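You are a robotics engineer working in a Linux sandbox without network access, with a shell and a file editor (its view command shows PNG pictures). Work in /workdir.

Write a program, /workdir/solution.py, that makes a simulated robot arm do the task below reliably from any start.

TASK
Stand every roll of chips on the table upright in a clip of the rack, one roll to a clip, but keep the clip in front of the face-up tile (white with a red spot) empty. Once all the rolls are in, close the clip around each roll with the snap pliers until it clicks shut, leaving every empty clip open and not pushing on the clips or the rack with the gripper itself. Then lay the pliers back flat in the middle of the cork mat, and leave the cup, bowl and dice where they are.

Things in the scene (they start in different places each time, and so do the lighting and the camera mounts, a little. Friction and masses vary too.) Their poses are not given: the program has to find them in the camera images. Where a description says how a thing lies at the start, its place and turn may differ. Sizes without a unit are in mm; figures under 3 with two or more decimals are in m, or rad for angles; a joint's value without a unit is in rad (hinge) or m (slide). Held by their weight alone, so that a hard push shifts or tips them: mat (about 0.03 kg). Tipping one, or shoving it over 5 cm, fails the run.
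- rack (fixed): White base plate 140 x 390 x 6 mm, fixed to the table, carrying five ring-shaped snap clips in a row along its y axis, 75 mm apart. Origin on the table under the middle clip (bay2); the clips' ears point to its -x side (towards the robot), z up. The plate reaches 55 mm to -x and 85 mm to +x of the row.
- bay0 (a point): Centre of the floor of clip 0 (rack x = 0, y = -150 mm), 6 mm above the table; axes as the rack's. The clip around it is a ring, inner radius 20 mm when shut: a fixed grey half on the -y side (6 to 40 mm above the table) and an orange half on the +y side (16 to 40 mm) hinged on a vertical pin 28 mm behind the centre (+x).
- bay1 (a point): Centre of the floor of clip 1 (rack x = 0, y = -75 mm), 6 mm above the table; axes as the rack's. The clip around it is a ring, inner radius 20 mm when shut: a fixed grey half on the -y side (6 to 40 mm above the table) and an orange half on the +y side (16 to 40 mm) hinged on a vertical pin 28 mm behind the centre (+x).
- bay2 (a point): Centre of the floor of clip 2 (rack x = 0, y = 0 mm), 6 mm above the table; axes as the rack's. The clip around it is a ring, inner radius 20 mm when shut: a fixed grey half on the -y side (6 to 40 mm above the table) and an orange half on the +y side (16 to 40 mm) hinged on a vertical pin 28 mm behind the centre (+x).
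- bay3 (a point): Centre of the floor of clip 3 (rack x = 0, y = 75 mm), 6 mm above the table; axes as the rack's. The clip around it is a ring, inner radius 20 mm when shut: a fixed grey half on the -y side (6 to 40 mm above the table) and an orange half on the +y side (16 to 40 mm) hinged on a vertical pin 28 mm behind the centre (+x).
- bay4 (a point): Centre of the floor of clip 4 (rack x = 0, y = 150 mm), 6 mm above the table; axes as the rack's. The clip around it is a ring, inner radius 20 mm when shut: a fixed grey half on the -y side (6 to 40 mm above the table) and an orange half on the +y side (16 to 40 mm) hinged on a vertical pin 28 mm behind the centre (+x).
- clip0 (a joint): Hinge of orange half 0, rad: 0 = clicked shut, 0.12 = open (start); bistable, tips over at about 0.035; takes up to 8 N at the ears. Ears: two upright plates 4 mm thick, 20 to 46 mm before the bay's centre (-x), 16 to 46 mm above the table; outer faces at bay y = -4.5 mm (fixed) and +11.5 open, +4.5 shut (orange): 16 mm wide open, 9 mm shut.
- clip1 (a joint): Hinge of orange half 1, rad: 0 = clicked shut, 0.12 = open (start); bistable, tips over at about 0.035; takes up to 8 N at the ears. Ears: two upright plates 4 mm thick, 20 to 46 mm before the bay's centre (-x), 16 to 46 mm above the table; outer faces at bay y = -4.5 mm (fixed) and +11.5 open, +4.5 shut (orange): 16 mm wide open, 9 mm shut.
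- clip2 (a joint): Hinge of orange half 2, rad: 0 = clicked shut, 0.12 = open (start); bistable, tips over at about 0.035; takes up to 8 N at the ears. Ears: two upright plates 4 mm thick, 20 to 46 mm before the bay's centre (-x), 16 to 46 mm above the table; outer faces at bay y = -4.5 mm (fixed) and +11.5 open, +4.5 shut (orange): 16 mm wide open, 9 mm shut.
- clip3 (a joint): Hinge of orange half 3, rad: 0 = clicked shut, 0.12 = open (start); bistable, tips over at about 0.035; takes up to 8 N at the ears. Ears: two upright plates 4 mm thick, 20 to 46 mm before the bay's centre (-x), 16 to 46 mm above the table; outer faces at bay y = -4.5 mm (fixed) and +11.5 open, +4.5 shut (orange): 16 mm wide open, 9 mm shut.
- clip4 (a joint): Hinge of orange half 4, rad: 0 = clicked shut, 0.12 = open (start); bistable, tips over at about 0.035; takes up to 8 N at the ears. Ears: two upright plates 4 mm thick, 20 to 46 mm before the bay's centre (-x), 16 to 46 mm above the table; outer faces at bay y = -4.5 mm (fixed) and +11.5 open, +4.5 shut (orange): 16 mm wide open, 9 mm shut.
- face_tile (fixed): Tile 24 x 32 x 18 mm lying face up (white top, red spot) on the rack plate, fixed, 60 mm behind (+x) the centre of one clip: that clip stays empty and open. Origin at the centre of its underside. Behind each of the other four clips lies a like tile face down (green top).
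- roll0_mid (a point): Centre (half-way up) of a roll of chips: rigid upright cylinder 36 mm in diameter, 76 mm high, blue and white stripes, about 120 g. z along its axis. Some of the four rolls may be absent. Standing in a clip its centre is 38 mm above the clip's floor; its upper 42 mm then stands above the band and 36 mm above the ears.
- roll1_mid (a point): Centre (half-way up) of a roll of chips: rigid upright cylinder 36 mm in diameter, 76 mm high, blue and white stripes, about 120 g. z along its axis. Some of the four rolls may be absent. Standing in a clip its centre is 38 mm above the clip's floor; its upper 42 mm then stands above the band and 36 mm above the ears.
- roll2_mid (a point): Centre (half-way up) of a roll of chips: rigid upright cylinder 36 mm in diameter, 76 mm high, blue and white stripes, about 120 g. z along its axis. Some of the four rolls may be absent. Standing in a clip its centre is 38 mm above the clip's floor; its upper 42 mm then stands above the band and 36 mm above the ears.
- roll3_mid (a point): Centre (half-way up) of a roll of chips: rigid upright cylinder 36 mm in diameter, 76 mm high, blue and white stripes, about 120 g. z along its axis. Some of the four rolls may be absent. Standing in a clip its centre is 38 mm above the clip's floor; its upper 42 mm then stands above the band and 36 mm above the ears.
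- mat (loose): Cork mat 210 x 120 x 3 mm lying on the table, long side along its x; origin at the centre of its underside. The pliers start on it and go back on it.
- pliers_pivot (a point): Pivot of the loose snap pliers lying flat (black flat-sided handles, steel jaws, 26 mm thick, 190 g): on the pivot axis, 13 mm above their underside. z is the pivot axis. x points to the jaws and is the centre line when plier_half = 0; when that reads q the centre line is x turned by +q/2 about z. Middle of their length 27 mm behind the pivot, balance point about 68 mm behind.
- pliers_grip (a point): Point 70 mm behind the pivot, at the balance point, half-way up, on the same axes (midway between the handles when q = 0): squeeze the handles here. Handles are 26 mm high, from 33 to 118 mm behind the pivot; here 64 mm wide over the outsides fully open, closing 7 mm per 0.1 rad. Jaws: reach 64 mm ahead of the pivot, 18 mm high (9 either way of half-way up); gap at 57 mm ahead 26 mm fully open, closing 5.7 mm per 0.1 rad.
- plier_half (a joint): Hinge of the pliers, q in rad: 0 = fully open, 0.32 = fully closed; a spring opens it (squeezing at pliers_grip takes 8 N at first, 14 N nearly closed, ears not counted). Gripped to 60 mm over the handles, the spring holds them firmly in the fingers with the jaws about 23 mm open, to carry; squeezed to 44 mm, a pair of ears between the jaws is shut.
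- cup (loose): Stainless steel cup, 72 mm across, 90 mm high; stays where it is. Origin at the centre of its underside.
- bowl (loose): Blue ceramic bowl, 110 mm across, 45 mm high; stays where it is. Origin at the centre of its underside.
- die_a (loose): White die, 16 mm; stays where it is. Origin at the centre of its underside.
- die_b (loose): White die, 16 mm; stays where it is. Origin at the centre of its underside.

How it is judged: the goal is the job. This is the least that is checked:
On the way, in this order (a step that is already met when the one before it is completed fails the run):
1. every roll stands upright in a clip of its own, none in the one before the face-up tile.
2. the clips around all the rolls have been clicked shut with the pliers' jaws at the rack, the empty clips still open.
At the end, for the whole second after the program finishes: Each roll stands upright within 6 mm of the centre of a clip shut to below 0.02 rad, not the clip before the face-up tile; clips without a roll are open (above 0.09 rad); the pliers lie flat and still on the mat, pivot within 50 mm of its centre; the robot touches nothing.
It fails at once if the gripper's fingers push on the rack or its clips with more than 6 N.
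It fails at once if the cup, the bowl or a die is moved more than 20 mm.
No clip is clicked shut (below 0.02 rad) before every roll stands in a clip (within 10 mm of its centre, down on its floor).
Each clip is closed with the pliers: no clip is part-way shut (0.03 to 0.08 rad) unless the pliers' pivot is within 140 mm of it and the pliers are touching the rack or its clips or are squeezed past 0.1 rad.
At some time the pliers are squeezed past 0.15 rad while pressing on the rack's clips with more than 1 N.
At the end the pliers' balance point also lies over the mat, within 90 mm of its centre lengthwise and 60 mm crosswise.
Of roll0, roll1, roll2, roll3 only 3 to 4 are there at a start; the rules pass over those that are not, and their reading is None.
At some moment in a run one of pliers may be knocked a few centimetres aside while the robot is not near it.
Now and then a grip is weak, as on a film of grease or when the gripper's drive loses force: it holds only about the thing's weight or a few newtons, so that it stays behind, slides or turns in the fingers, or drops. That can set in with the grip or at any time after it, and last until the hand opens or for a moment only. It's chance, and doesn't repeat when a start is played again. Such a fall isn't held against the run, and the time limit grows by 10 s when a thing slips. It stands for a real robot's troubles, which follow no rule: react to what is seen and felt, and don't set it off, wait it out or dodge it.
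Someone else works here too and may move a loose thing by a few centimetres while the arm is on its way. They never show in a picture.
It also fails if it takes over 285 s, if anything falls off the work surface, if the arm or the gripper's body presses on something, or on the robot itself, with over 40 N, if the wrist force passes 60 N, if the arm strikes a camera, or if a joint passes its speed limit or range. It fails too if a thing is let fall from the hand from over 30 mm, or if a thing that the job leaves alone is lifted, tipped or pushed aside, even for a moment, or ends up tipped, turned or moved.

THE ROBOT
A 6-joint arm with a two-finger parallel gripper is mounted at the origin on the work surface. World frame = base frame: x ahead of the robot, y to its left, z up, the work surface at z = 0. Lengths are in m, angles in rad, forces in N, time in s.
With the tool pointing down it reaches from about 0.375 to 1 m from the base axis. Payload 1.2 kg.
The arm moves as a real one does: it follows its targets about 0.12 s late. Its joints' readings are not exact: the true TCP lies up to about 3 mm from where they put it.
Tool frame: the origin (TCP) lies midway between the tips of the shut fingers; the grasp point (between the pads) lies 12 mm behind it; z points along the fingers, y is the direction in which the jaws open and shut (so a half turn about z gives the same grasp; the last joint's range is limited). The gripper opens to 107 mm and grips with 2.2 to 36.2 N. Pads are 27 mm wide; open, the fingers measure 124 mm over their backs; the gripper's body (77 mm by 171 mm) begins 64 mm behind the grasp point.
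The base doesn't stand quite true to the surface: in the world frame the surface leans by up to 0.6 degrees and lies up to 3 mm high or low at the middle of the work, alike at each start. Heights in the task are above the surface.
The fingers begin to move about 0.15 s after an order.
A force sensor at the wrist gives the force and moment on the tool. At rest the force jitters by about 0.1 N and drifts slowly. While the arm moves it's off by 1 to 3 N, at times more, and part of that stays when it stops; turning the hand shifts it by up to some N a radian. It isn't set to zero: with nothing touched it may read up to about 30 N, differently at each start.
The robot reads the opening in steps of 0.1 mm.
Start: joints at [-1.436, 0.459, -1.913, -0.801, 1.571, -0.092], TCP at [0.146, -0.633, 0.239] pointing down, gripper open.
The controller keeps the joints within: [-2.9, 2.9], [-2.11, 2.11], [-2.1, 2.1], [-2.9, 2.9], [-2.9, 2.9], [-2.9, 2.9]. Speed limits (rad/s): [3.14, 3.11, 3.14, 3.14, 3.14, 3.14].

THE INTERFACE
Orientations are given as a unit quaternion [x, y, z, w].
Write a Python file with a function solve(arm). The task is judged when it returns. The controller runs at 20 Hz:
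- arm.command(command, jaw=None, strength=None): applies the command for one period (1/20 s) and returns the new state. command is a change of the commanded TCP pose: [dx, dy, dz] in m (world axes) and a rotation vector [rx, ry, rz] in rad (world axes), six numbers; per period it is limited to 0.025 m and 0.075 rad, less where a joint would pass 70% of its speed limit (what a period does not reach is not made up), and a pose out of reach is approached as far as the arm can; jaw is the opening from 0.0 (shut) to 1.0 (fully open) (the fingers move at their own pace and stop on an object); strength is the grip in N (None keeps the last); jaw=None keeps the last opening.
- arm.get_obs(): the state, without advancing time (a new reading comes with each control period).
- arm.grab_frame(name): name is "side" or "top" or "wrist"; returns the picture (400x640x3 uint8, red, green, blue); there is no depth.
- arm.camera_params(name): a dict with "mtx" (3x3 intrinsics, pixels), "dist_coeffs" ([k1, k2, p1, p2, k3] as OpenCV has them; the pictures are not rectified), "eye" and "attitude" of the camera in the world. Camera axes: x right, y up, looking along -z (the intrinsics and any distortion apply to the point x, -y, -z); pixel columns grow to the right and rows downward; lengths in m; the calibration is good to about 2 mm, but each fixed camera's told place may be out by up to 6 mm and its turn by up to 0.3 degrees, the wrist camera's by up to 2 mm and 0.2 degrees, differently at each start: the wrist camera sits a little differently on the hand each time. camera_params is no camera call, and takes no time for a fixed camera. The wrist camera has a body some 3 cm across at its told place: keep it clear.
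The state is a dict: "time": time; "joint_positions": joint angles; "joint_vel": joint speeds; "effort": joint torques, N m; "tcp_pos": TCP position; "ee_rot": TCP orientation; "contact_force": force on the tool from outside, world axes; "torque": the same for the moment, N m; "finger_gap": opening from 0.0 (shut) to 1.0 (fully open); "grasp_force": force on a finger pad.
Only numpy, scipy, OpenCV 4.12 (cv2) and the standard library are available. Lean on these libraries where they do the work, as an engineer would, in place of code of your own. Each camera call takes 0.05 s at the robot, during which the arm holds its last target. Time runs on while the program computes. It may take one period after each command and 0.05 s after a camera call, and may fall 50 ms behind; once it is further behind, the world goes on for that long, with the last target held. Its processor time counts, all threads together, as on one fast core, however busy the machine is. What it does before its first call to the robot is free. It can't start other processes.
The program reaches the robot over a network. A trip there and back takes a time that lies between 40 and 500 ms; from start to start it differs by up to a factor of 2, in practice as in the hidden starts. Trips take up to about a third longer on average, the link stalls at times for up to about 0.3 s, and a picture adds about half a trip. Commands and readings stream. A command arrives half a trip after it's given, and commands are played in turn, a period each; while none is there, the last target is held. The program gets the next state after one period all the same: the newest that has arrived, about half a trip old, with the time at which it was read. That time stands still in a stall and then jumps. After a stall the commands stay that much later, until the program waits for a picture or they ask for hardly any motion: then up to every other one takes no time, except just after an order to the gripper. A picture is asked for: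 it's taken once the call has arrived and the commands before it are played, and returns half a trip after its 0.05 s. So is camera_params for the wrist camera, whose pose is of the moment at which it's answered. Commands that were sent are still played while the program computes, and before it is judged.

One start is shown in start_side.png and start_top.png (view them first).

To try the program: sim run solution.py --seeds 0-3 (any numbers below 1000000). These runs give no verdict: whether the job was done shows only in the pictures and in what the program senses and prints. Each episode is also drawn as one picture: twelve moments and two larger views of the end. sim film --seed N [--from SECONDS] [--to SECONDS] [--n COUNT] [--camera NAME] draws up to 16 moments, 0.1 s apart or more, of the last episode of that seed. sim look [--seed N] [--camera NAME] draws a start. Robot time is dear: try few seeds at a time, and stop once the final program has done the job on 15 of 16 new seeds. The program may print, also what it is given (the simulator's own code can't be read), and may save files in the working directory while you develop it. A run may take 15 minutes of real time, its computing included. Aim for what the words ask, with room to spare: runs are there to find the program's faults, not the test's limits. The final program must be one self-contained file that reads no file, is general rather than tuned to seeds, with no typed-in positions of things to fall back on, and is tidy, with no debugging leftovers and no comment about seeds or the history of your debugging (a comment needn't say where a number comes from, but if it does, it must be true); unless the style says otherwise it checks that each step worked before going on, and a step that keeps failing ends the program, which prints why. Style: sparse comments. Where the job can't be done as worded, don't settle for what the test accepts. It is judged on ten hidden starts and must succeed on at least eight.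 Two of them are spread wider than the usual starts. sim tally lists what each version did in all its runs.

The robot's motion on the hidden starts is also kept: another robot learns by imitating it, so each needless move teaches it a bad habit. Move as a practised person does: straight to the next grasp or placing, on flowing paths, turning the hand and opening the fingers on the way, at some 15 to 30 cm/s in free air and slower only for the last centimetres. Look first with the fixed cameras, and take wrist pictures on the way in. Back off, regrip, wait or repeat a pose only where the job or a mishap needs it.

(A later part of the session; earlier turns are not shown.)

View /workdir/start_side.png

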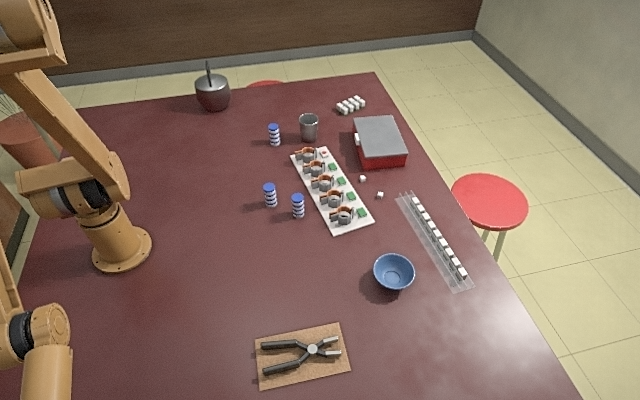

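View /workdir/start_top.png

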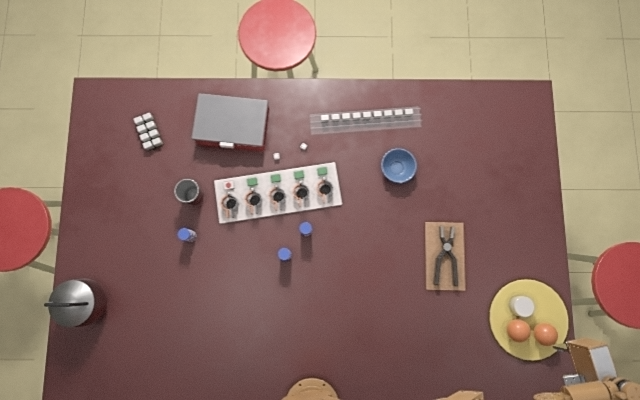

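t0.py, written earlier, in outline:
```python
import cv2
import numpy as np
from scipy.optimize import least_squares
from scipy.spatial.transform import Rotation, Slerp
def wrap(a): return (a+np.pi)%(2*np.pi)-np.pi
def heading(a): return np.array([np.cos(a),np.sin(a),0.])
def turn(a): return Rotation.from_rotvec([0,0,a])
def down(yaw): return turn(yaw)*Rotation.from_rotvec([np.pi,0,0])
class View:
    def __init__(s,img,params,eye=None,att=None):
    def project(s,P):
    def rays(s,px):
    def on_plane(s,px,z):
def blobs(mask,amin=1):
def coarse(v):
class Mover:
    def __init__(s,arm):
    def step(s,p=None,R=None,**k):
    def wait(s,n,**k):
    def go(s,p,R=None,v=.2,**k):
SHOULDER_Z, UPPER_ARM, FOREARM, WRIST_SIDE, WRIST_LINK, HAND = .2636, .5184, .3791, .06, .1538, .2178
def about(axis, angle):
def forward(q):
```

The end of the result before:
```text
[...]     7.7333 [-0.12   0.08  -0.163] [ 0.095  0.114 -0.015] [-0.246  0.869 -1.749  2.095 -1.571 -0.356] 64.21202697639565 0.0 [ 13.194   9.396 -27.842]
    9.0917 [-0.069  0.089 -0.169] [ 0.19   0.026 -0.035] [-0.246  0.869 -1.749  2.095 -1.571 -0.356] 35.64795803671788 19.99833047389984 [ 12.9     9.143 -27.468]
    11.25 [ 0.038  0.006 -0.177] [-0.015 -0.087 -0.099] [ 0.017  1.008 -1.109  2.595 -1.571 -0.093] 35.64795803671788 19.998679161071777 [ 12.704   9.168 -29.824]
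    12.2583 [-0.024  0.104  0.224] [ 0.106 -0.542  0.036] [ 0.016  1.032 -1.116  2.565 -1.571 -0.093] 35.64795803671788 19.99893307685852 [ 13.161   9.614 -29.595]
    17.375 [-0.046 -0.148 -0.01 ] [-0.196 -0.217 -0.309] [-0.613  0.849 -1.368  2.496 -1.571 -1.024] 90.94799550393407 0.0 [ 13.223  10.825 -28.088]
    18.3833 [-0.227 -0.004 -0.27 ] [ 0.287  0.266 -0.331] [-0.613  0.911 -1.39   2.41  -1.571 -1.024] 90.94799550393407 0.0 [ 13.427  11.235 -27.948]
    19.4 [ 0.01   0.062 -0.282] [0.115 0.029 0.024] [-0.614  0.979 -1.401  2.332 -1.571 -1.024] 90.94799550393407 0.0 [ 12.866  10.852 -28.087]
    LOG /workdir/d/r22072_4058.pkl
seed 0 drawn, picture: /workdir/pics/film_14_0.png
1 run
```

```bash
cd /workdir; cat > show.py <<'E'
import pickle,sys,cv2,numpy as np
log,fr,pa=pickle.load(open(sys.argv[1],'rb'))
idx=[int(a) for a in sys.argv[2:]] or range(len(fr))
a=[]
for i in idx:
    im=fr[i]['img'].copy(); cv2.putText(im,'%d %.1f'%(i,fr[i]['obs']['time']),(5,20),0,.6,(255,255,0),2); a.append(im)
while len(a)%3:a.append(a[0]*0)
cv2.imwrite('v.png',np.vstack([np.hstack(a[i:i+3]) for i in range(0,len(a),3)])[...,::-1])
E
python3 show.py d/r22072_4058.pkl 1 2 3 4 5 6 7 8 9
```

View /workdir/v.png

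View /workdir/pics/film_14_0.png

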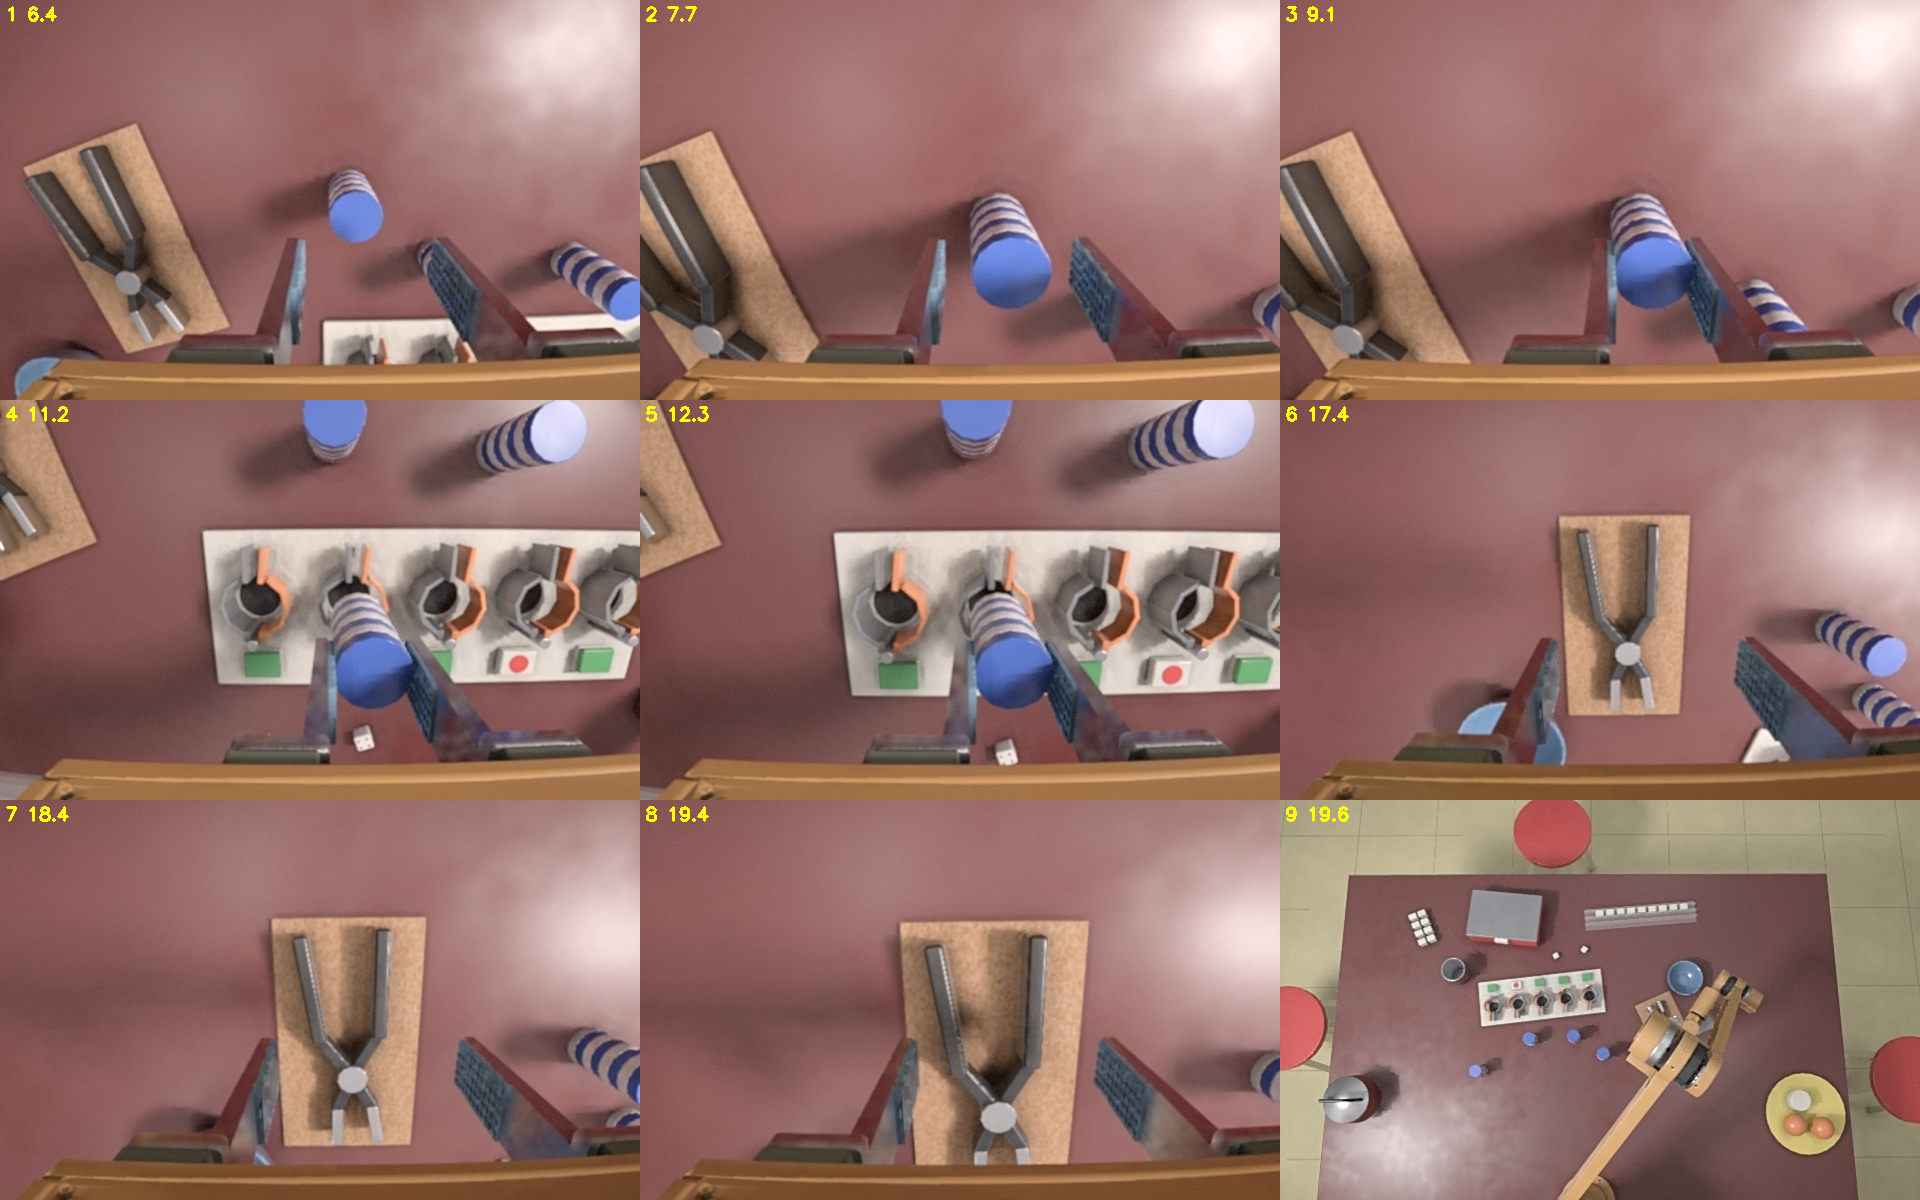

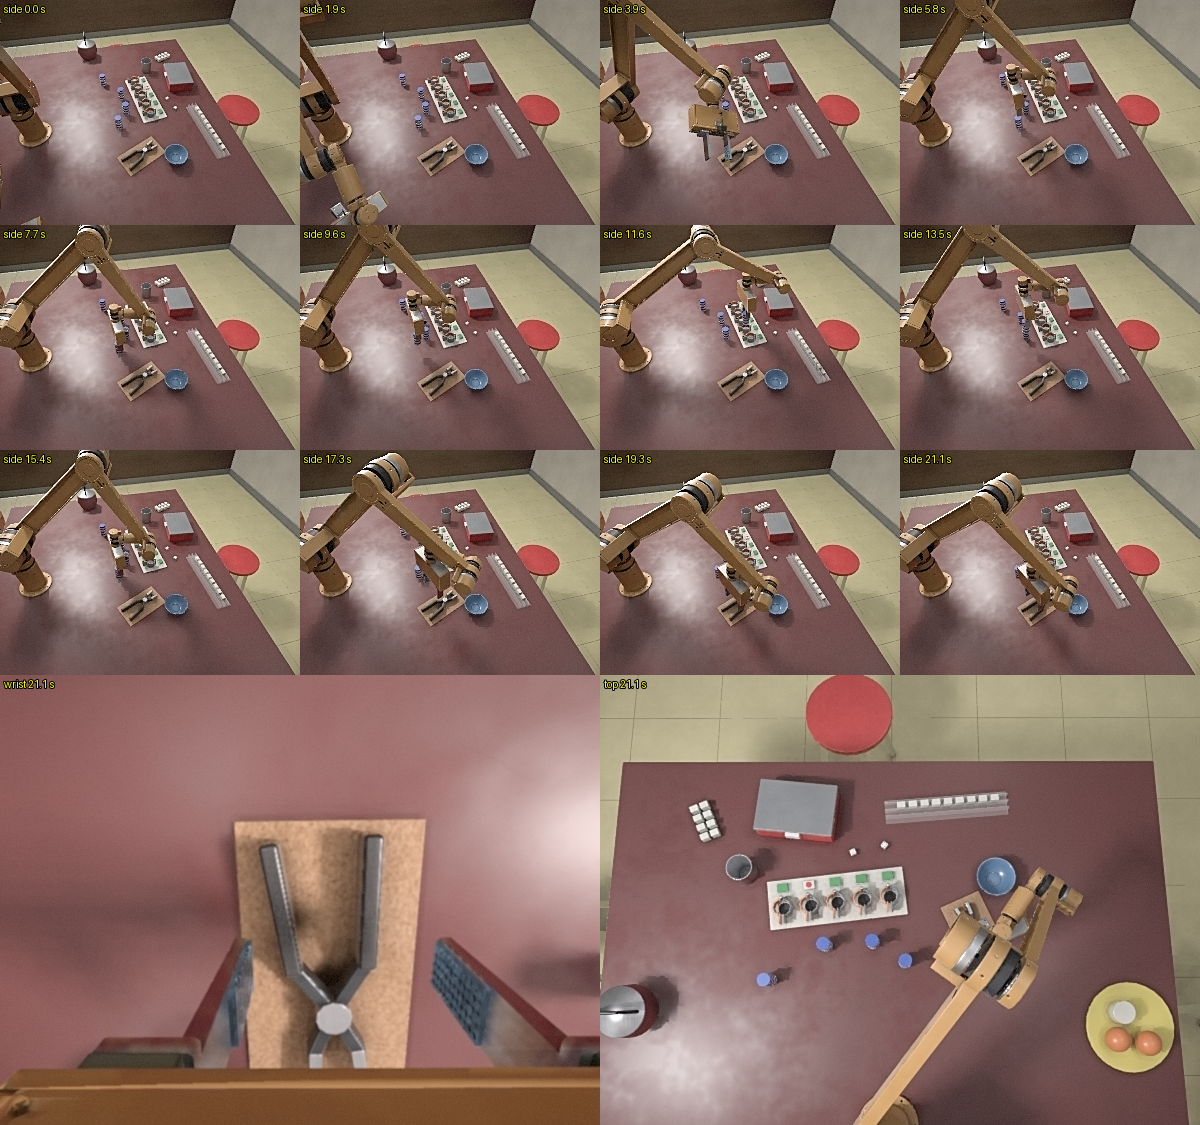

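```bash
cd /workdir; cat > o.py <<'E'
from t0 import *
import pickle
log,fr,pa=pickle.load(open('d/r22072_4058.pkl','rb'))
o0=pickle.load(open('d/s0_1229.pkl','rb'));R0=Rotation.from_quat(o0['obs']['ee_rot'])
e=R0.inv().apply(o0['wrist_p']['eye']-o0['obs']['tcp_pos']);A=R0.inv()*Rotation.from_quat(o0['wrist_p']['attitude'])
def V(i):
    o=fr[i]['obs'];R=Rotation.from_quat(o['ee_rot']);return View(fr[i]['img'],pa['wrist'],o['tcp_pos']+R.apply(e),R*A)
def ortho(v,c,yaw,z,xr,yr,s=.0002):
    X,Y=np.meshgrid(np.arange(*xr,s),np.arange(yr[1],yr[0],-s))
    P=np.array([c[0],c[1],z])+X[...,None]*heading(yaw)+Y[...,None]*heading(yaw+np.pi/2)
    im=cv2.remap(v.img,v.project(P).astype(np.float32),None,cv2.INTER_CUBIC)
    for x in np.arange(np.ceil(xr[0]*100),xr[1]*100): 
        u=int(round((x/100-xr[0])/s)); im[::4,u:u+1]=(255,255,0) if x else (0,255,0)
    for y in np.arange(np.ceil(yr[0]*100),yr[1]*100):
        u=int(round((yr[1]-y/100)/s)); im[u:u+1,::4]=(255,255,0) if y else (0,255,0)
    return im
if __name__=='__main__':
  for z in(.026,.028,.03,.032,.034): print(z,[V(i).on_plane([p],z)[0].round(4) for i,p in((6,(347.5,253.5)),(7,(352.5,279.5)),(8,(358.5,317)))])
  c=V(7).on_plane([(352.5,279.5)],.03)[0]
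  a=[ortho(V(i),c,.41,.029,(-.13,.07),(-.05,.05)) for i in(7,8)]
  b=np.vstack([cv2.resize(fr[5]['img'][110:310,180:430],None,fx=4,fy=4,interpolation=cv2.INTER_CUBIC)[100:600],cv2.resize(fr[4]['img'][170:310,280:530],None,fx=4,fy=4,interpolation=cv2.INTER_CUBIC)[:500]])
  cv2.imwrite('v.png',np.hstack([np.vstack(a)[:1000,:1000],b])[...,::-1])
E
python3 o.py
```

View /workdir/v.png

```text
0.026 [array([ 0.5286, -0.2371,  0.026 ]), array([ 0.528 , -0.2368,  0.026 ]), array([ 0.5274, -0.2369,  0.026 ])]
0.028 [array([ 0.5278, -0.2376,  0.028 ]), array([ 0.527 , -0.2374,  0.028 ]), array([ 0.5262, -0.2377,  0.028 ])]
0.03 [array([ 0.527 , -0.2381,  0.03  ]), array([ 0.526, -0.238,  0.03 ]), array([ 0.525 , -0.2384,  0.03  ])]
0.032 [array([ 0.5262, -0.2386,  0.032 ]), array([ 0.5251, -0.2386,  0.032 ]), array([ 0.5238, -0.2392,  0.032 ])]
0.034 [array([ 0.5254, -0.2391,  0.034 ]), array([ 0.5241, -0.2392,  0.034 ]), array([ 0.5225, -0.24  ,  0.034 ])]
```

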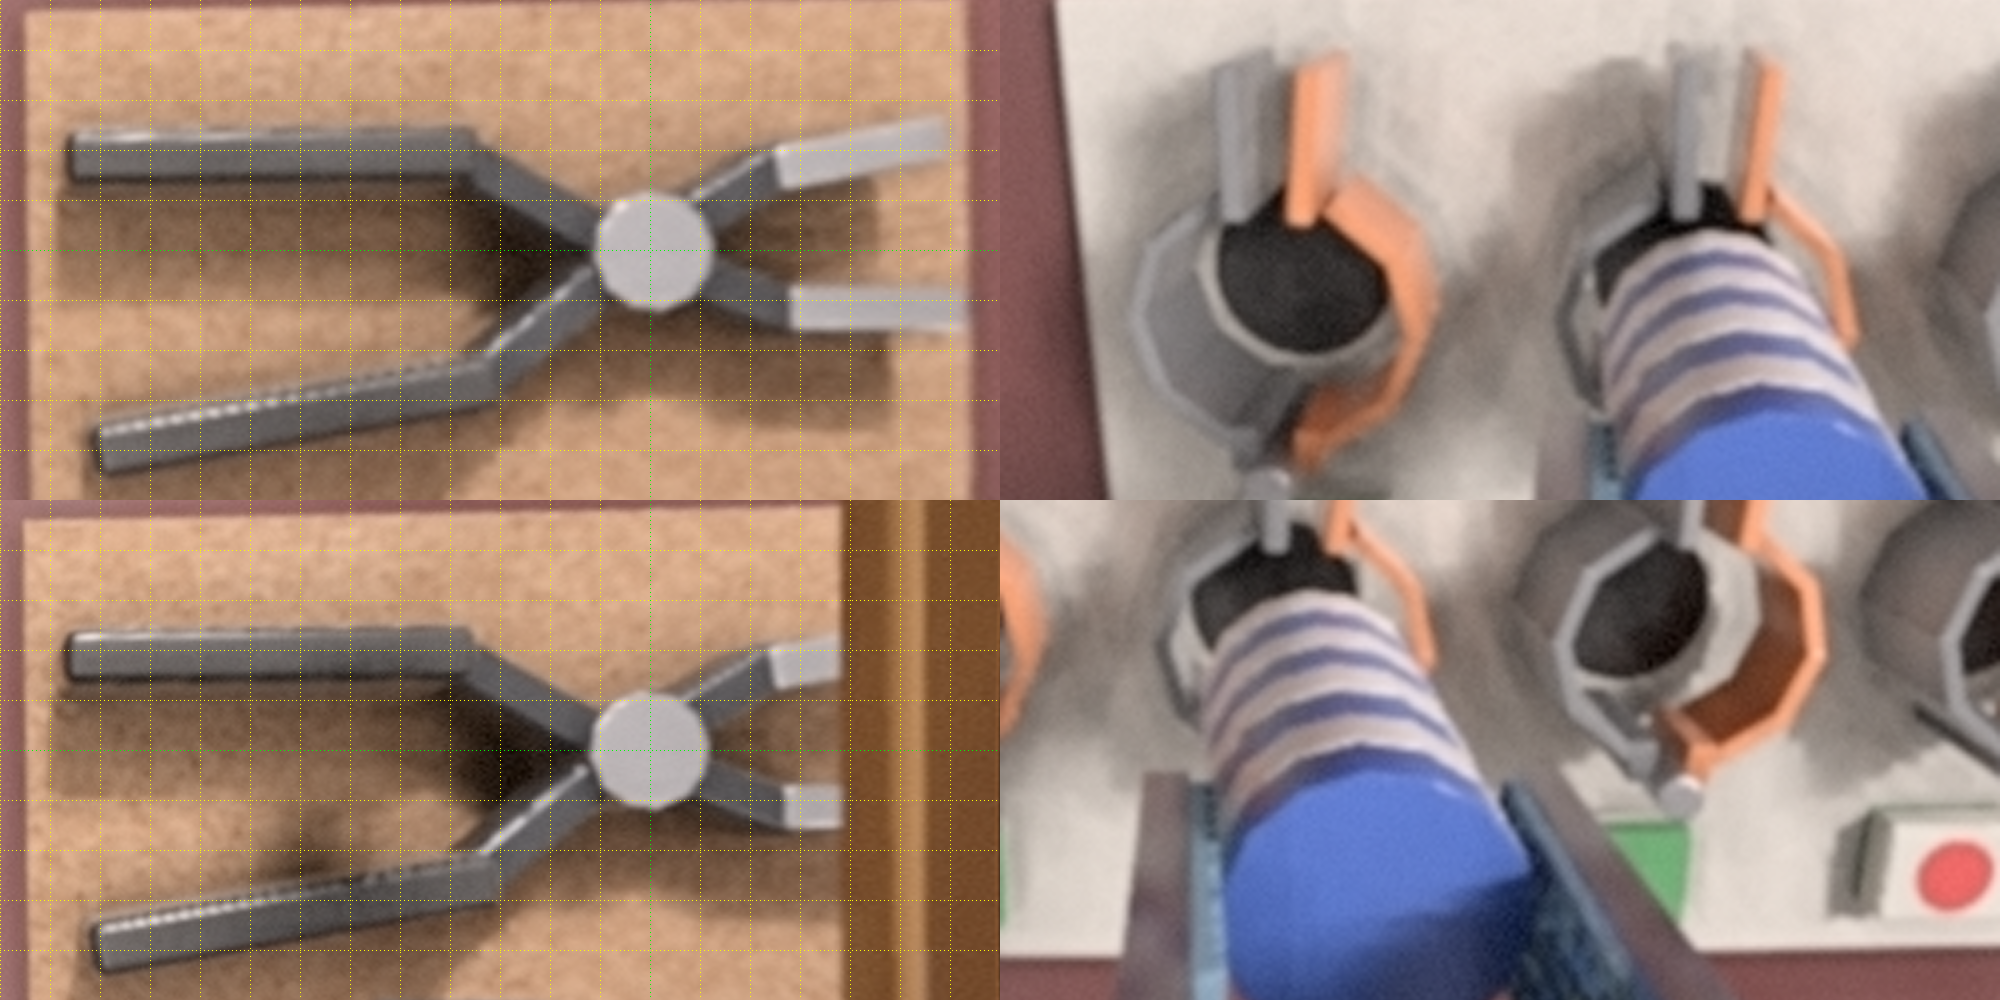

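```bash
cd /workdir; cat > p1.py <<'E'
"""Stand the rolls of chips in the rack, click their clips shut with the pliers, put the pliers back."""
from collections import namedtuple
from itertools import permutations

import cv2
import numpy as np
from scipy.ndimage import gaussian_filter1d, maximum_filter
from scipy.optimize import least_squares
from scipy.spatial.transform import Rotation

cv2.setNumThreads(1)

# Robot
DT = .05
FULL_GAP = .107
PAD_DEPTH = .012
SHOULDER_Z, UPPER_ARM, FOREARM, WRIST_SIDE, WRIST_LINK, HAND = .2636, .5184, .3791, .06, .1538, .2178
JOINT_RANGE = np.array([2.9, 2.11, 2.1, 2.9, 2.9, 2.9])
SPEED, TURN_SPEED, ACCEL = .28, 1.35, .8

# Things
ROLL_R, ROLL_H, STRIPES = .018, .076, 8
BAY_Y = .075 * np.arange(-2, 3)
FLOOR_Z, TILE_Z, EAR_Z, TILE_X = .006, .024, .046, .06
MAT_SIZE, MAT_Z = np.array([.21, .12]), .003
GRIP_BACK, JAW_REACH, PLIERS_MID, PLIERS_H = .07, .064, .027, .026
CUP_R, CUP_H, BOWL_R, BOWL_H = .036, .09, .055, .045

X, Y, UP = np.eye(3)
BLUE, GREEN, RED, BRIGHT, GREY, ANY = np.array(
    [[-1, 0, 1], [-.7, 1, -.3], [1, -1, 0], [0, .6, .4], [-.7, 0, 1], [0, 0, 0]], float)


class Failed(Exception):
    """The job cannot go on."""


class Mishap(Exception):
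    """A step went wrong and can be tried again."""


# ---------------------------------------------------------------- geometry

def wrap(angle):
    return (angle + np.pi) % (2 * np.pi) - np.pi


def about(axis, angle):
    return Rotation.from_rotvec(np.multiply.outer(angle, axis))


def along(yaw):
    return np.multiply.outer(np.cos(yaw), X) + np.multiply.outer(np.sin(yaw), Y)


def level(p, z):
    return np.array([p[0], p[1], z])


def span(a, b):
    return np.linalg.norm((a - b)[..., :2], axis=-1)


def hand_turn(yaw, tilt):
    """Hand facing `yaw` with its camera at the rear; `tilt` swings the fingers forward from straight down."""
    return about(UP, yaw) * about(Y, np.pi - tilt)


class Pose(namedtuple("Pose", "pos rot")):
    def __call__(self, points):
        return self.pos + self.rot.apply(points)

    def __mul__(self, other):
        return Pose(self(other.pos), self.rot * other.rot)

    def inv(self):
        return Pose(-self.rot.inv().apply(self.pos), self.rot.inv())

    @property
    def yaw(self):
        x = self.rot.apply(X)
        return np.arctan2(x[1], x[0])

    @property
    def axis(self):
        return self.rot.apply(UP)


def flat(pos, yaw=0.):
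    return Pose(np.array(pos, float), about(UP, yaw))


def forward(q):
    base = about(UP, q[..., 0])
    upper = base * about(Y, q[..., 1])
    fore = upper * about(Y, -q[..., 2])
    link = fore * about(Y, q[..., 3])
    hand = link * about(UP, q[..., 4] - np.pi / 2) * about(Y, np.pi / 2)
    pos = (base.apply([0, WRIST_SIDE, SHOULDER_Z]) + upper.apply(UP * UPPER_ARM)
           + fore.apply(UP * FOREARM) + link.apply(UP * WRIST_LINK) + hand.apply(UP * HAND))
    return Pose(pos, hand * about(UP, q[..., 5] + np.pi))


def inverse(pos, yaw, tilt):
    """Joints (last axis) for TCP poses, with the wrist link folded back towards the base."""
    yaw, tilt = np.asarray(yaw, float), np.asarray(tilt, float)
    wrist = pos - HAND * (along(yaw) * np.sin(tilt)[..., None] - UP * np.cos(tilt)[..., None])
    radius = np.maximum(np.hypot(wrist[..., 0], wrist[..., 1]), WRIST_SIDE)
    q1 = np.arctan2(wrist[..., 1], wrist[..., 0]) - np.arcsin(WRIST_SIDE / radius)
    s, c = np.sin(yaw - q1), np.cos(yaw - q1)
    q5 = -np.arccos(-s * np.sin(tilt))
    pitch = np.arctan2(-np.cos(tilt), -c * np.sin(tilt)) % (2 * np.pi)
    x = np.sqrt(radius ** 2 - WRIST_SIDE ** 2) - WRIST_LINK * np.sin(pitch)
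    z = wrist[..., 2] - WRIST_LINK * np.cos(pitch) - SHOULDER_Z
    bend = np.arccos(np.clip((x * x + z * z - UPPER_ARM ** 2 - FOREARM ** 2) / (2 * UPPER_ARM * FOREARM), -1, 1))
    q2 = np.arctan2(x, z) - np.arctan2(FOREARM * np.sin(bend), UPPER_ARM + FOREARM * np.cos(bend))
    q6 = np.arctan2(-s * np.cos(tilt), c)
    return np.stack(np.broadcast_arrays(q1, q2, -bend, pitch - q2 - bend, q5, q6), -1)


def reachable(pos, yaw, tilt, margin=.06):
    q = inverse(pos, yaw, tilt)
    return (np.abs(q) < JOINT_RANGE - margin).all(-1) & (q[..., 2] < -.5)


# ---------------------------------------------------------------- pictures

class View:
    """A picture with its camera model and a mask of the pixels known to show something else."""

    def __init__(self, image, params, pose):
        self.image = cv2.GaussianBlur(image.astype(np.float32), (0, 0), .6)
        self.mtx, self.dist = np.array(params["mtx"]), np.array(params["dist_coeffs"], float)
        self.eye, self.axes = pose.pos, pose.rot.as_matrix() * [1, -1, -1]
        self.hidden = np.ones(image.shape[:2], np.uint8)
        self.hidden[3:-3, 3:-3] = 0

    def project(self, points):
        c = (points - self.eye) @ self.axes
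        x = np.clip(c[..., :2] / np.maximum(c[..., 2:], 1e-3), -1.5, 1.5)
        r2 = (x * x).sum(-1, keepdims=True)
        return x * (1 + r2 * (self.dist[0] + r2 * self.dist[1])) * np.diag(self.mtx)[:2] + self.mtx[:2, 2]

    def on_plane(self, pixels, z):
        x = cv2.undistortPoints(np.asarray(pixels, float).reshape(-1, 1, 2), self.mtx, self.dist)[:, 0]
        rays = np.c_[x, np.ones(len(x))] @ self.axes.T
        return self.eye + rays * (z - self.eye[2]) / rays[:, 2:]

    def colours(self, pixels):
        return cv2.remap(self.image, pixels.astype(np.float32), None, cv2.INTER_LINEAR)

    def shown(self, pixels):
        h, w = self.hidden.shape
        return self.hidden[np.clip(pixels[..., 1], 0, h - 1).astype(int), np.clip(pixels[..., 0], 0, w - 1).astype(int)] == 0

    def hide(self, points, margin=3):
        hull = cv2.convexHull(self.project(points).astype(np.int32))
        cv2.fillConvexPoly(self.hidden, hull, 1)
        cv2.polylines(self.hidden, [hull], True, 1, 2 * margin)

    def plan_view(self, centre, reach, cell):
        """The picture laid on the level plane through `centre`: points, colours and what is shown."""
        steps = np.arange(-reach, reach, cell)
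        points = centre + steps[:, None, None] * Y + steps[None, :, None] * X
        pixels = self.project(points)
        return points, self.colours(pixels), self.shown(pixels)


def hsv(colours):
    return cv2.split(cv2.cvtColor(colours, cv2.COLOR_RGB2HSV))


def blobs(mask, least):
    count, labels, stats, _ = cv2.connectedComponentsWithStats(mask.astype(np.uint8))
    return [cv2.findNonZero((labels == i).astype(np.uint8))[:, 0] for i in range(1, count) if stats[i, 4] >= least]


def box(xs, ys, zs):
    return np.array([[x, y, z] for x in xs for y in ys for z in zs])


def roll_hull(roll):
    ring = ROLL_R * along(np.linspace(0, 2 * np.pi, 16))
    return roll(np.r_[ring, ring + UP * ROLL_H])


# An outline is a table of rows: point, tangent, outward normal, colour that drops on crossing outwards.

def edge(points, tangents, normals, colour):
    return np.hstack(np.broadcast_arrays(points, tangents, normals, colour))


def line(a, b, normal, colour, pitch):
    n = max(3, int(np.linalg.norm(b - a) / pitch))
    return edge(np.linspace(a, b, n + 2)[1:-1], (b - a) / np.linalg.norm(b - a), normal, colour)


def circle(centre, radius, colour, n):
    angles = np.arange(n) * 2 * np.pi / n
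    return edge(centre + radius * along(angles), along(angles + np.pi / 2), along(angles), colour)


def slab(eye, xs, ys, top, thick, colour, pitch):
    """Silhouette of a flat box: a side that faces the eye ends at its lower edge."""
    corners = box(xs, ys, [top])[[0, 2, 3, 1]]
    sides = []
    for a, b, normal in zip(corners, np.roll(corners, -1, 0), (-Y, X, Y, -X)):
        drop = UP * thick * ((eye - a) @ normal > 0)
        sides.append(line(a - drop, b - drop, normal, colour, pitch))
    return np.vstack(sides)


def rack_outline(eye, spare):
    parts = [slab(eye, (-.055, .085), (-.195, .195), FLOOR_Z, PLATE_T, BRIGHT, .008)]
    for bay, y in enumerate(BAY_Y):
        if bay == spare:
            parts.append(circle(np.array([TILE_X, y, TILE_Z]), SPOT_R, RED, 16))
        else:
            parts.append(slab(eye, (TILE_X - .012, TILE_X + .012), (y - .016, y + .016), TILE_Z, GREEN_T, GREEN, .004))
    return np.vstack(parts)


def roll_outline(eye):
    """Origin under the roll. The stripes start with white at the bottom and end with blue."""
    pitch = ROLL_H / STRIPES
    rim = circle(UP * ROLL_H, ROLL_R, BLUE, 40)
    sight = eye - rim[:, :3]
    facing = (sight * rim[:, 6:9]).sum(1) / np.linalg.norm(sight, axis=1)
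    if eye[2] > ROLL_H:
        parts = [rim[facing < 0]]
    else:
        parts = [edge(rim[:, :3], rim[:, 3:6], UP, BLUE)[facing > .2]]
    for k in range(1, STRIPES):
        parts.append(edge(rim[:, :3] - UP * k * pitch, rim[:, 3:6], UP * (-1) ** k, BLUE)[facing > .12])
    graze = np.arccos(min(ROLL_R / np.hypot(eye[0], eye[1]), 1))
    if graze > .8:
        for normal in along(np.arctan2(eye[1], eye[0]) + np.array([graze, -graze])):
            for k in range(1, STRIPES, 2):
                foot = normal * ROLL_R + UP * k * pitch
                parts.append(line(foot, foot + UP * pitch, normal, BLUE, pitch))
    return np.vstack(parts)


def pliers_bars(q):
    """Top faces of the handles and the jaws as (rear middle, front middle, width); origin under the pivot."""
    handles, jaws = [], []
    for side in (1, -1):
        swing = about(UP, side * q / 2)
        handles.append((*swing.apply([[-HB, side * HYB, PLIERS_H], [-HF, side * HYF, PLIERS_H]]), HW))
        jaws.append((*swing.inv().apply([[JB, side * JYB, .022], [JF, side * JYF, .022]]), JW))
    return handles, jaws


def pliers_outline(q, colour):
    handles, jaws = pliers_bars(q)
    parts = [circle(UP * PIVOT_Z, PIVOT_R, GREY, 24)]
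    for bars, tint in ((handles, colour), (jaws, GREY)):
        for rear, front, width in bars:
            ahead = (front - rear) / np.linalg.norm(front - rear)
            left = np.cross(UP, ahead)
            for normal in (left, -left):
                parts.append(line(rear + normal * width / 2, front + normal * width / 2, normal, tint, .003))
            tip, normal = (rear, -ahead) if bars is handles else (front, ahead)
            parts.append(line(tip - left * width / 2, tip + left * width / 2, normal, tint, .0015))
    return np.vstack(parts)


def mat_outline(eye):
    x, y = MAT_SIZE / 2
    return slab(eye, (-x, x), (-y, y), MAT_Z, 0, np.array([0, 1., -1]), .006)


def find_edges(view, rows, pose, reach):
    """Look across each outline point for its edge: points, image normals, edge pixels, strengths."""
    points = pose(rows[:, :3])
    pixels = view.project(points)
    tangents = view.project(points + pose.rot.apply(rows[:, 3:6]) * 1e-4) - pixels
    outward = view.project(points + pose.rot.apply(rows[:, 6:9]) * 1e-4) - pixels
    normals = tangents[:, ::-1] * [1, -1] / (np.linalg.norm(tangents, axis=1, keepdims=True) + 1e-12)
    normals *= np.sign((normals * outward).sum(1, keepdims=True))
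    steps = np.arange(-reach - 1, reach + 1.1, .5)
    profile = view.colours(pixels[:, None] + steps[:, None] * normals[:, None])
    change, tint = profile[:, :-2] - profile[:, 2:], rows[:, 9:]
    drop = np.where(tint.any(1)[:, None], np.einsum("nsc,nc->ns", change, tint), np.linalg.norm(change, axis=2) / 2)
    steps = steps[1:-1]
    best = (drop * (1 - .4 * (steps / reach) ** 2))[:, 1:-1].argmax(1) + 1
    before, peak, after = (drop[np.arange(len(rows)), best + k] for k in (-1, 0, 1))
    offset = steps[best] + .25 * np.clip((before - after) / np.minimum(before - 2 * peak + after, -1e-6), -2, 2)
    keep = view.shown(pixels)
    return rows[keep, :3], normals[keep], (pixels + offset[:, None] * normals)[keep], peak[keep]


def fit(view, outline, guess, shift, turn, reaches=(6, 3, 2)):
    """Fit an outline to the picture. `shift` and `turn` are the guess's uncertainty along and about its own axes.
    Returns the pose and the share of the shown outline that lies on an edge."""
    scale = np.r_[np.broadcast_to(shift, 3), np.broadcast_to(turn, 3)]

    def moved(x):
        return guess * Pose(x[:3] * scale[:3], Rotation.from_rotvec(x[3:] * scale[3:]))

    def misses(x):
        return ((view.project(moved(x)(points)) - targets) * normals).sum(1)

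    x = np.zeros(6)
    for reach in reaches:
        pose = moved(x)
        points, normals, targets, strength = find_edges(view, outline(pose.inv()(view.eye)), pose, reach)
        if len(points) < 20:
            return guess, 0.
        weight = np.clip((strength - 2) / 6, 0, 1) / max(reach / 5, .4)
        x = least_squares(lambda x: np.r_[misses(x) * weight / 2, x], x, loss="soft_l1", f_scale=.7,
                          xtol=1e-3, ftol=1e-3, max_nfev=8).x
    return moved(x), np.mean((np.abs(misses(x)) < 1.2) & (strength > 3))

PLATE_T,SPOT_R,GREEN_T=0.,.008,.004
HB,HYB,HF,HYF,HW,JB,JYB,JF,JYF,JW,PIVOT_Z,PIVOT_R=.117,.031,.036,.024,.010,.028,.0141,.063,.0177,.008,.027,.012
E
cat > off.py <<'E'
import pickle,sys,time,numpy as np,cv2
np.set_printoptions(precision=4,suppress=True,linewidth=200)
from scipy.spatial.transform import Rotation
import importlib
S=importlib.import_module(__import__('os').environ.get('M','p1'))
o0=pickle.load(open('d/s0_1229.pkl','rb'))
def P(o): return S.Pose(o['tcp_pos'],Rotation.from_quat(o['ee_rot']))
def C(p): return S.Pose(p['eye'],Rotation.from_quat(p['attitude']))
mount=P(o0['obs']).inv()*C(o0['wrist_p'])
def load(f):
    global log,fr,pa
    log,fr,pa=pickle.load(open(f,'rb')); return log,fr,pa
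def V(i):
    f=fr[i]
    if f['name']!='wrist': return S.View(f['img'],pa[f['name']],C(pa[f['name']]))
    t=P(f['obs']);v=S.View(f['img'],pa['wrist'],t*mount);g=f['obs']['finger_gap']*.107/2
    for s in(1,-1):
        v.hide(t(S.box((-.012,.013),(s*g,s*(g+.009)),(-.07,0))),2); v.hide(t(S.box((-.012,.013),(s*(g-.002),s*(g+.035)),(-.07,-.058))),2)
    v.hidden[356:]=1
    return v
def draw(v,items,crop=None,k=3):
    im=v.image.copy(); im[v.hidden>0]*=.7
    im=cv2.resize(im.astype(np.uint8),None,fx=k,fy=k,interpolation=cv2.INTER_CUBIC)
    for pts in items:
        for p in v.project(pts): cv2.circle(im,tuple(((p+.5)*k-.5).round().astype(int)),1,(255,255,0),-1)
    if crop: im=im[crop[2]*k:crop[3]*k,crop[0]*k:crop[1]*k]
    return im
def ol(v,f,p): return p(f(p.inv()(v.eye))[:,:3])
def save(a,n=2):
    while len(a)%n:a.append(a[0]*0)
    cv2.imwrite('v.png',np.vstack([np.hstack(a[i:i+n]) for i in range(0,len(a),n)])[...,::-1])
E
cat > a.py <<'E'
from off import *
from p1 import *
log,fr,pa=load('d/r22072_4058.pkl')
q=np.array([-0.613,0.849,-1.368,2.796,-1.271,-1.024]);
for y,t in((.3,.2),(-1.2,.7),(2,-.4)):
    p=np.array([.5,.1,.1]);f=forward(inverse(p,y,t));print(f.pos,(f.rot*hand_turn(y,t).inv()).magnitude())
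print([(round(l[3]['time'],2),round(l[3]['finger_gap']*107,1),round(l[3]['grasp_force'],1)) for l in log[fr[2]['i']:fr[2]['i']+16]])
ims=[]
for i in (1,2,3,4,5):
    v=V(i);g=flat([.4333,-.047,0]) if i<4 else P(fr[i]['obs'])*P(fr[3]['obs']).inv()*r3
    t=time.process_time();r,s=fit(v,roll_outline,g,.005,.03,(5,3,2,2));print(i,s,r.pos,r.axis,P(fr[i]['obs']).inv()(r.pos),time.process_time()-t)
    if i==3:r3=r
    it=[ol(v,roll_outline,r)]
    if i>3:
        v.hide(roll_hull(r));f=lambda e:rack_outline(e,3)
        k,s=fit(v,f,flat([.5994,.1446,0],.1096),.006,.015,(10,5,2,2));print(s,k.pos,k.yaw,k.axis);it.append(ol(v,f,k))
        for y in BAY_Y: it.append(k(circle(np.array([0,y,.04]),.02,ANY,30)[:,:3]));it.append(k(box((-.046,-.02),(y-.0045,y-.0005),[.046])))
    if i in(1,5): ims.append(draw(v,it,(180,640,110,330),3))
for i in (6,7,8):
    v=V(i);f=lambda e:pliers_outline(0,GREY)
    k,s=fit(v,f,flat([.527,-.238,0],.51),.005,(.01,.01,.05),(8,5,3,2));print(s,k.pos,k.yaw,k.axis)
    m,s=fit(v,mat_outline,flat([.514,-.244,0],.41),.006,(.01,.01,.05),(15,8,5,3,2));print(s,m.pos,m.yaw,m.axis)
    if i==7: ims.append(draw(v,[ol(v,f,k),ol(v,mat_outline,m)],(180,640,110,360),3))
cv2.imwrite('v.png',np.vstack(ims)[...,::-1])
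E
python3 a.py
```

View /workdir/v.png

```text
[0.5 0.1 0.1] 4.1880752603774504e-16
[0.5 0.1 0.1] 5.84352102023991e-16
[0.5 0.1 0.1] 4.034117999026819e-16
[(7.78, 64.2, 0.0), (7.83, 64.2, 0.0), (7.88, 64.2, 0.0), (7.93, 64.2, 0.0), (7.98, 64.2, 0.0), (8.03, 59.6, 0.0), (8.08, 51.2, 0.0), (8.13, 41.4, 0.0), (8.18, 35.6, 20.0), (8.23, 35.6, 20.0), (8.28, 35.6, 20.0), (8.33, 35.6, 20.0), (8.38, 35.6, 20.0), (8.43, 35.6, 20.0), (8.48, 35.6, 20.0), (8.53, 35.6, 20.0)]
1 0.5072463768115942 [ 0.4298 -0.0465 -0.0109] [ 0.0497 -0.0014  0.9988] [0.0036 0.001  0.1412] 0.019608917999999864
2 0.4 [ 0.4413 -0.0428 -0.015 ] [-0.0457 -0.0244  0.9987] [-0.0083  0.0034  0.0672] 0.018489457000000042
3 0.4485294117647059 [ 0.442  -0.0411 -0.02  ] [-0.0131 -0.0311  0.9994] [-0.0092  0.005   0.0722] 0.017038316000000053
4 0.44274809160305345 [0.6166 0.0802 0.0501] [ 0.0112 -0.0877  0.9961] [-0.0101  0.0091  0.075 ] 0.013729604999999978
0.7840909090909091 [ 0.5974  0.1413 -0.0057] 0.11778213868702228 [-0.0589 -0.0155  0.9981]
5 0.45038167938931295 [0.6163 0.0793 0.0308] [ 0.0043 -0.0755  0.9971] [-0.0097  0.0083  0.074 ] 0.014168726000000076
0.7904191616766467 [ 0.5975  0.1416 -0.0067] 0.11655851692298955 [-0.0645 -0.0085  0.9979]
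0.9797979797979798 [ 0.5311 -0.2349 -0.0045] 0.498849969174915 [-0.0298 -0.0232  0.9993]
1.0 [ 0.5103 -0.248  -0.0007] 0.42527271109534714 [-0.0006 -0.0002  1.    ]
0.9090909090909091 [ 0.5307 -0.2349 -0.0036] 0.4988435878194992 [-0.0319 -0.0184  0.9993]
0.9801980198019802 [ 0.51   -0.2476 -0.0015] 0.422967395594147 [-0.002  -0.0012  1.    ]
0.8701298701298701 [ 0.5301 -0.235  -0.0045] 0.5009907735346426 [-0.0136 -0.0085  0.9999]
1.0 [ 0.5098 -0.2473 -0.0017] 0.4246306322418884 [-0.0047 -0.0019  1.    ]
```

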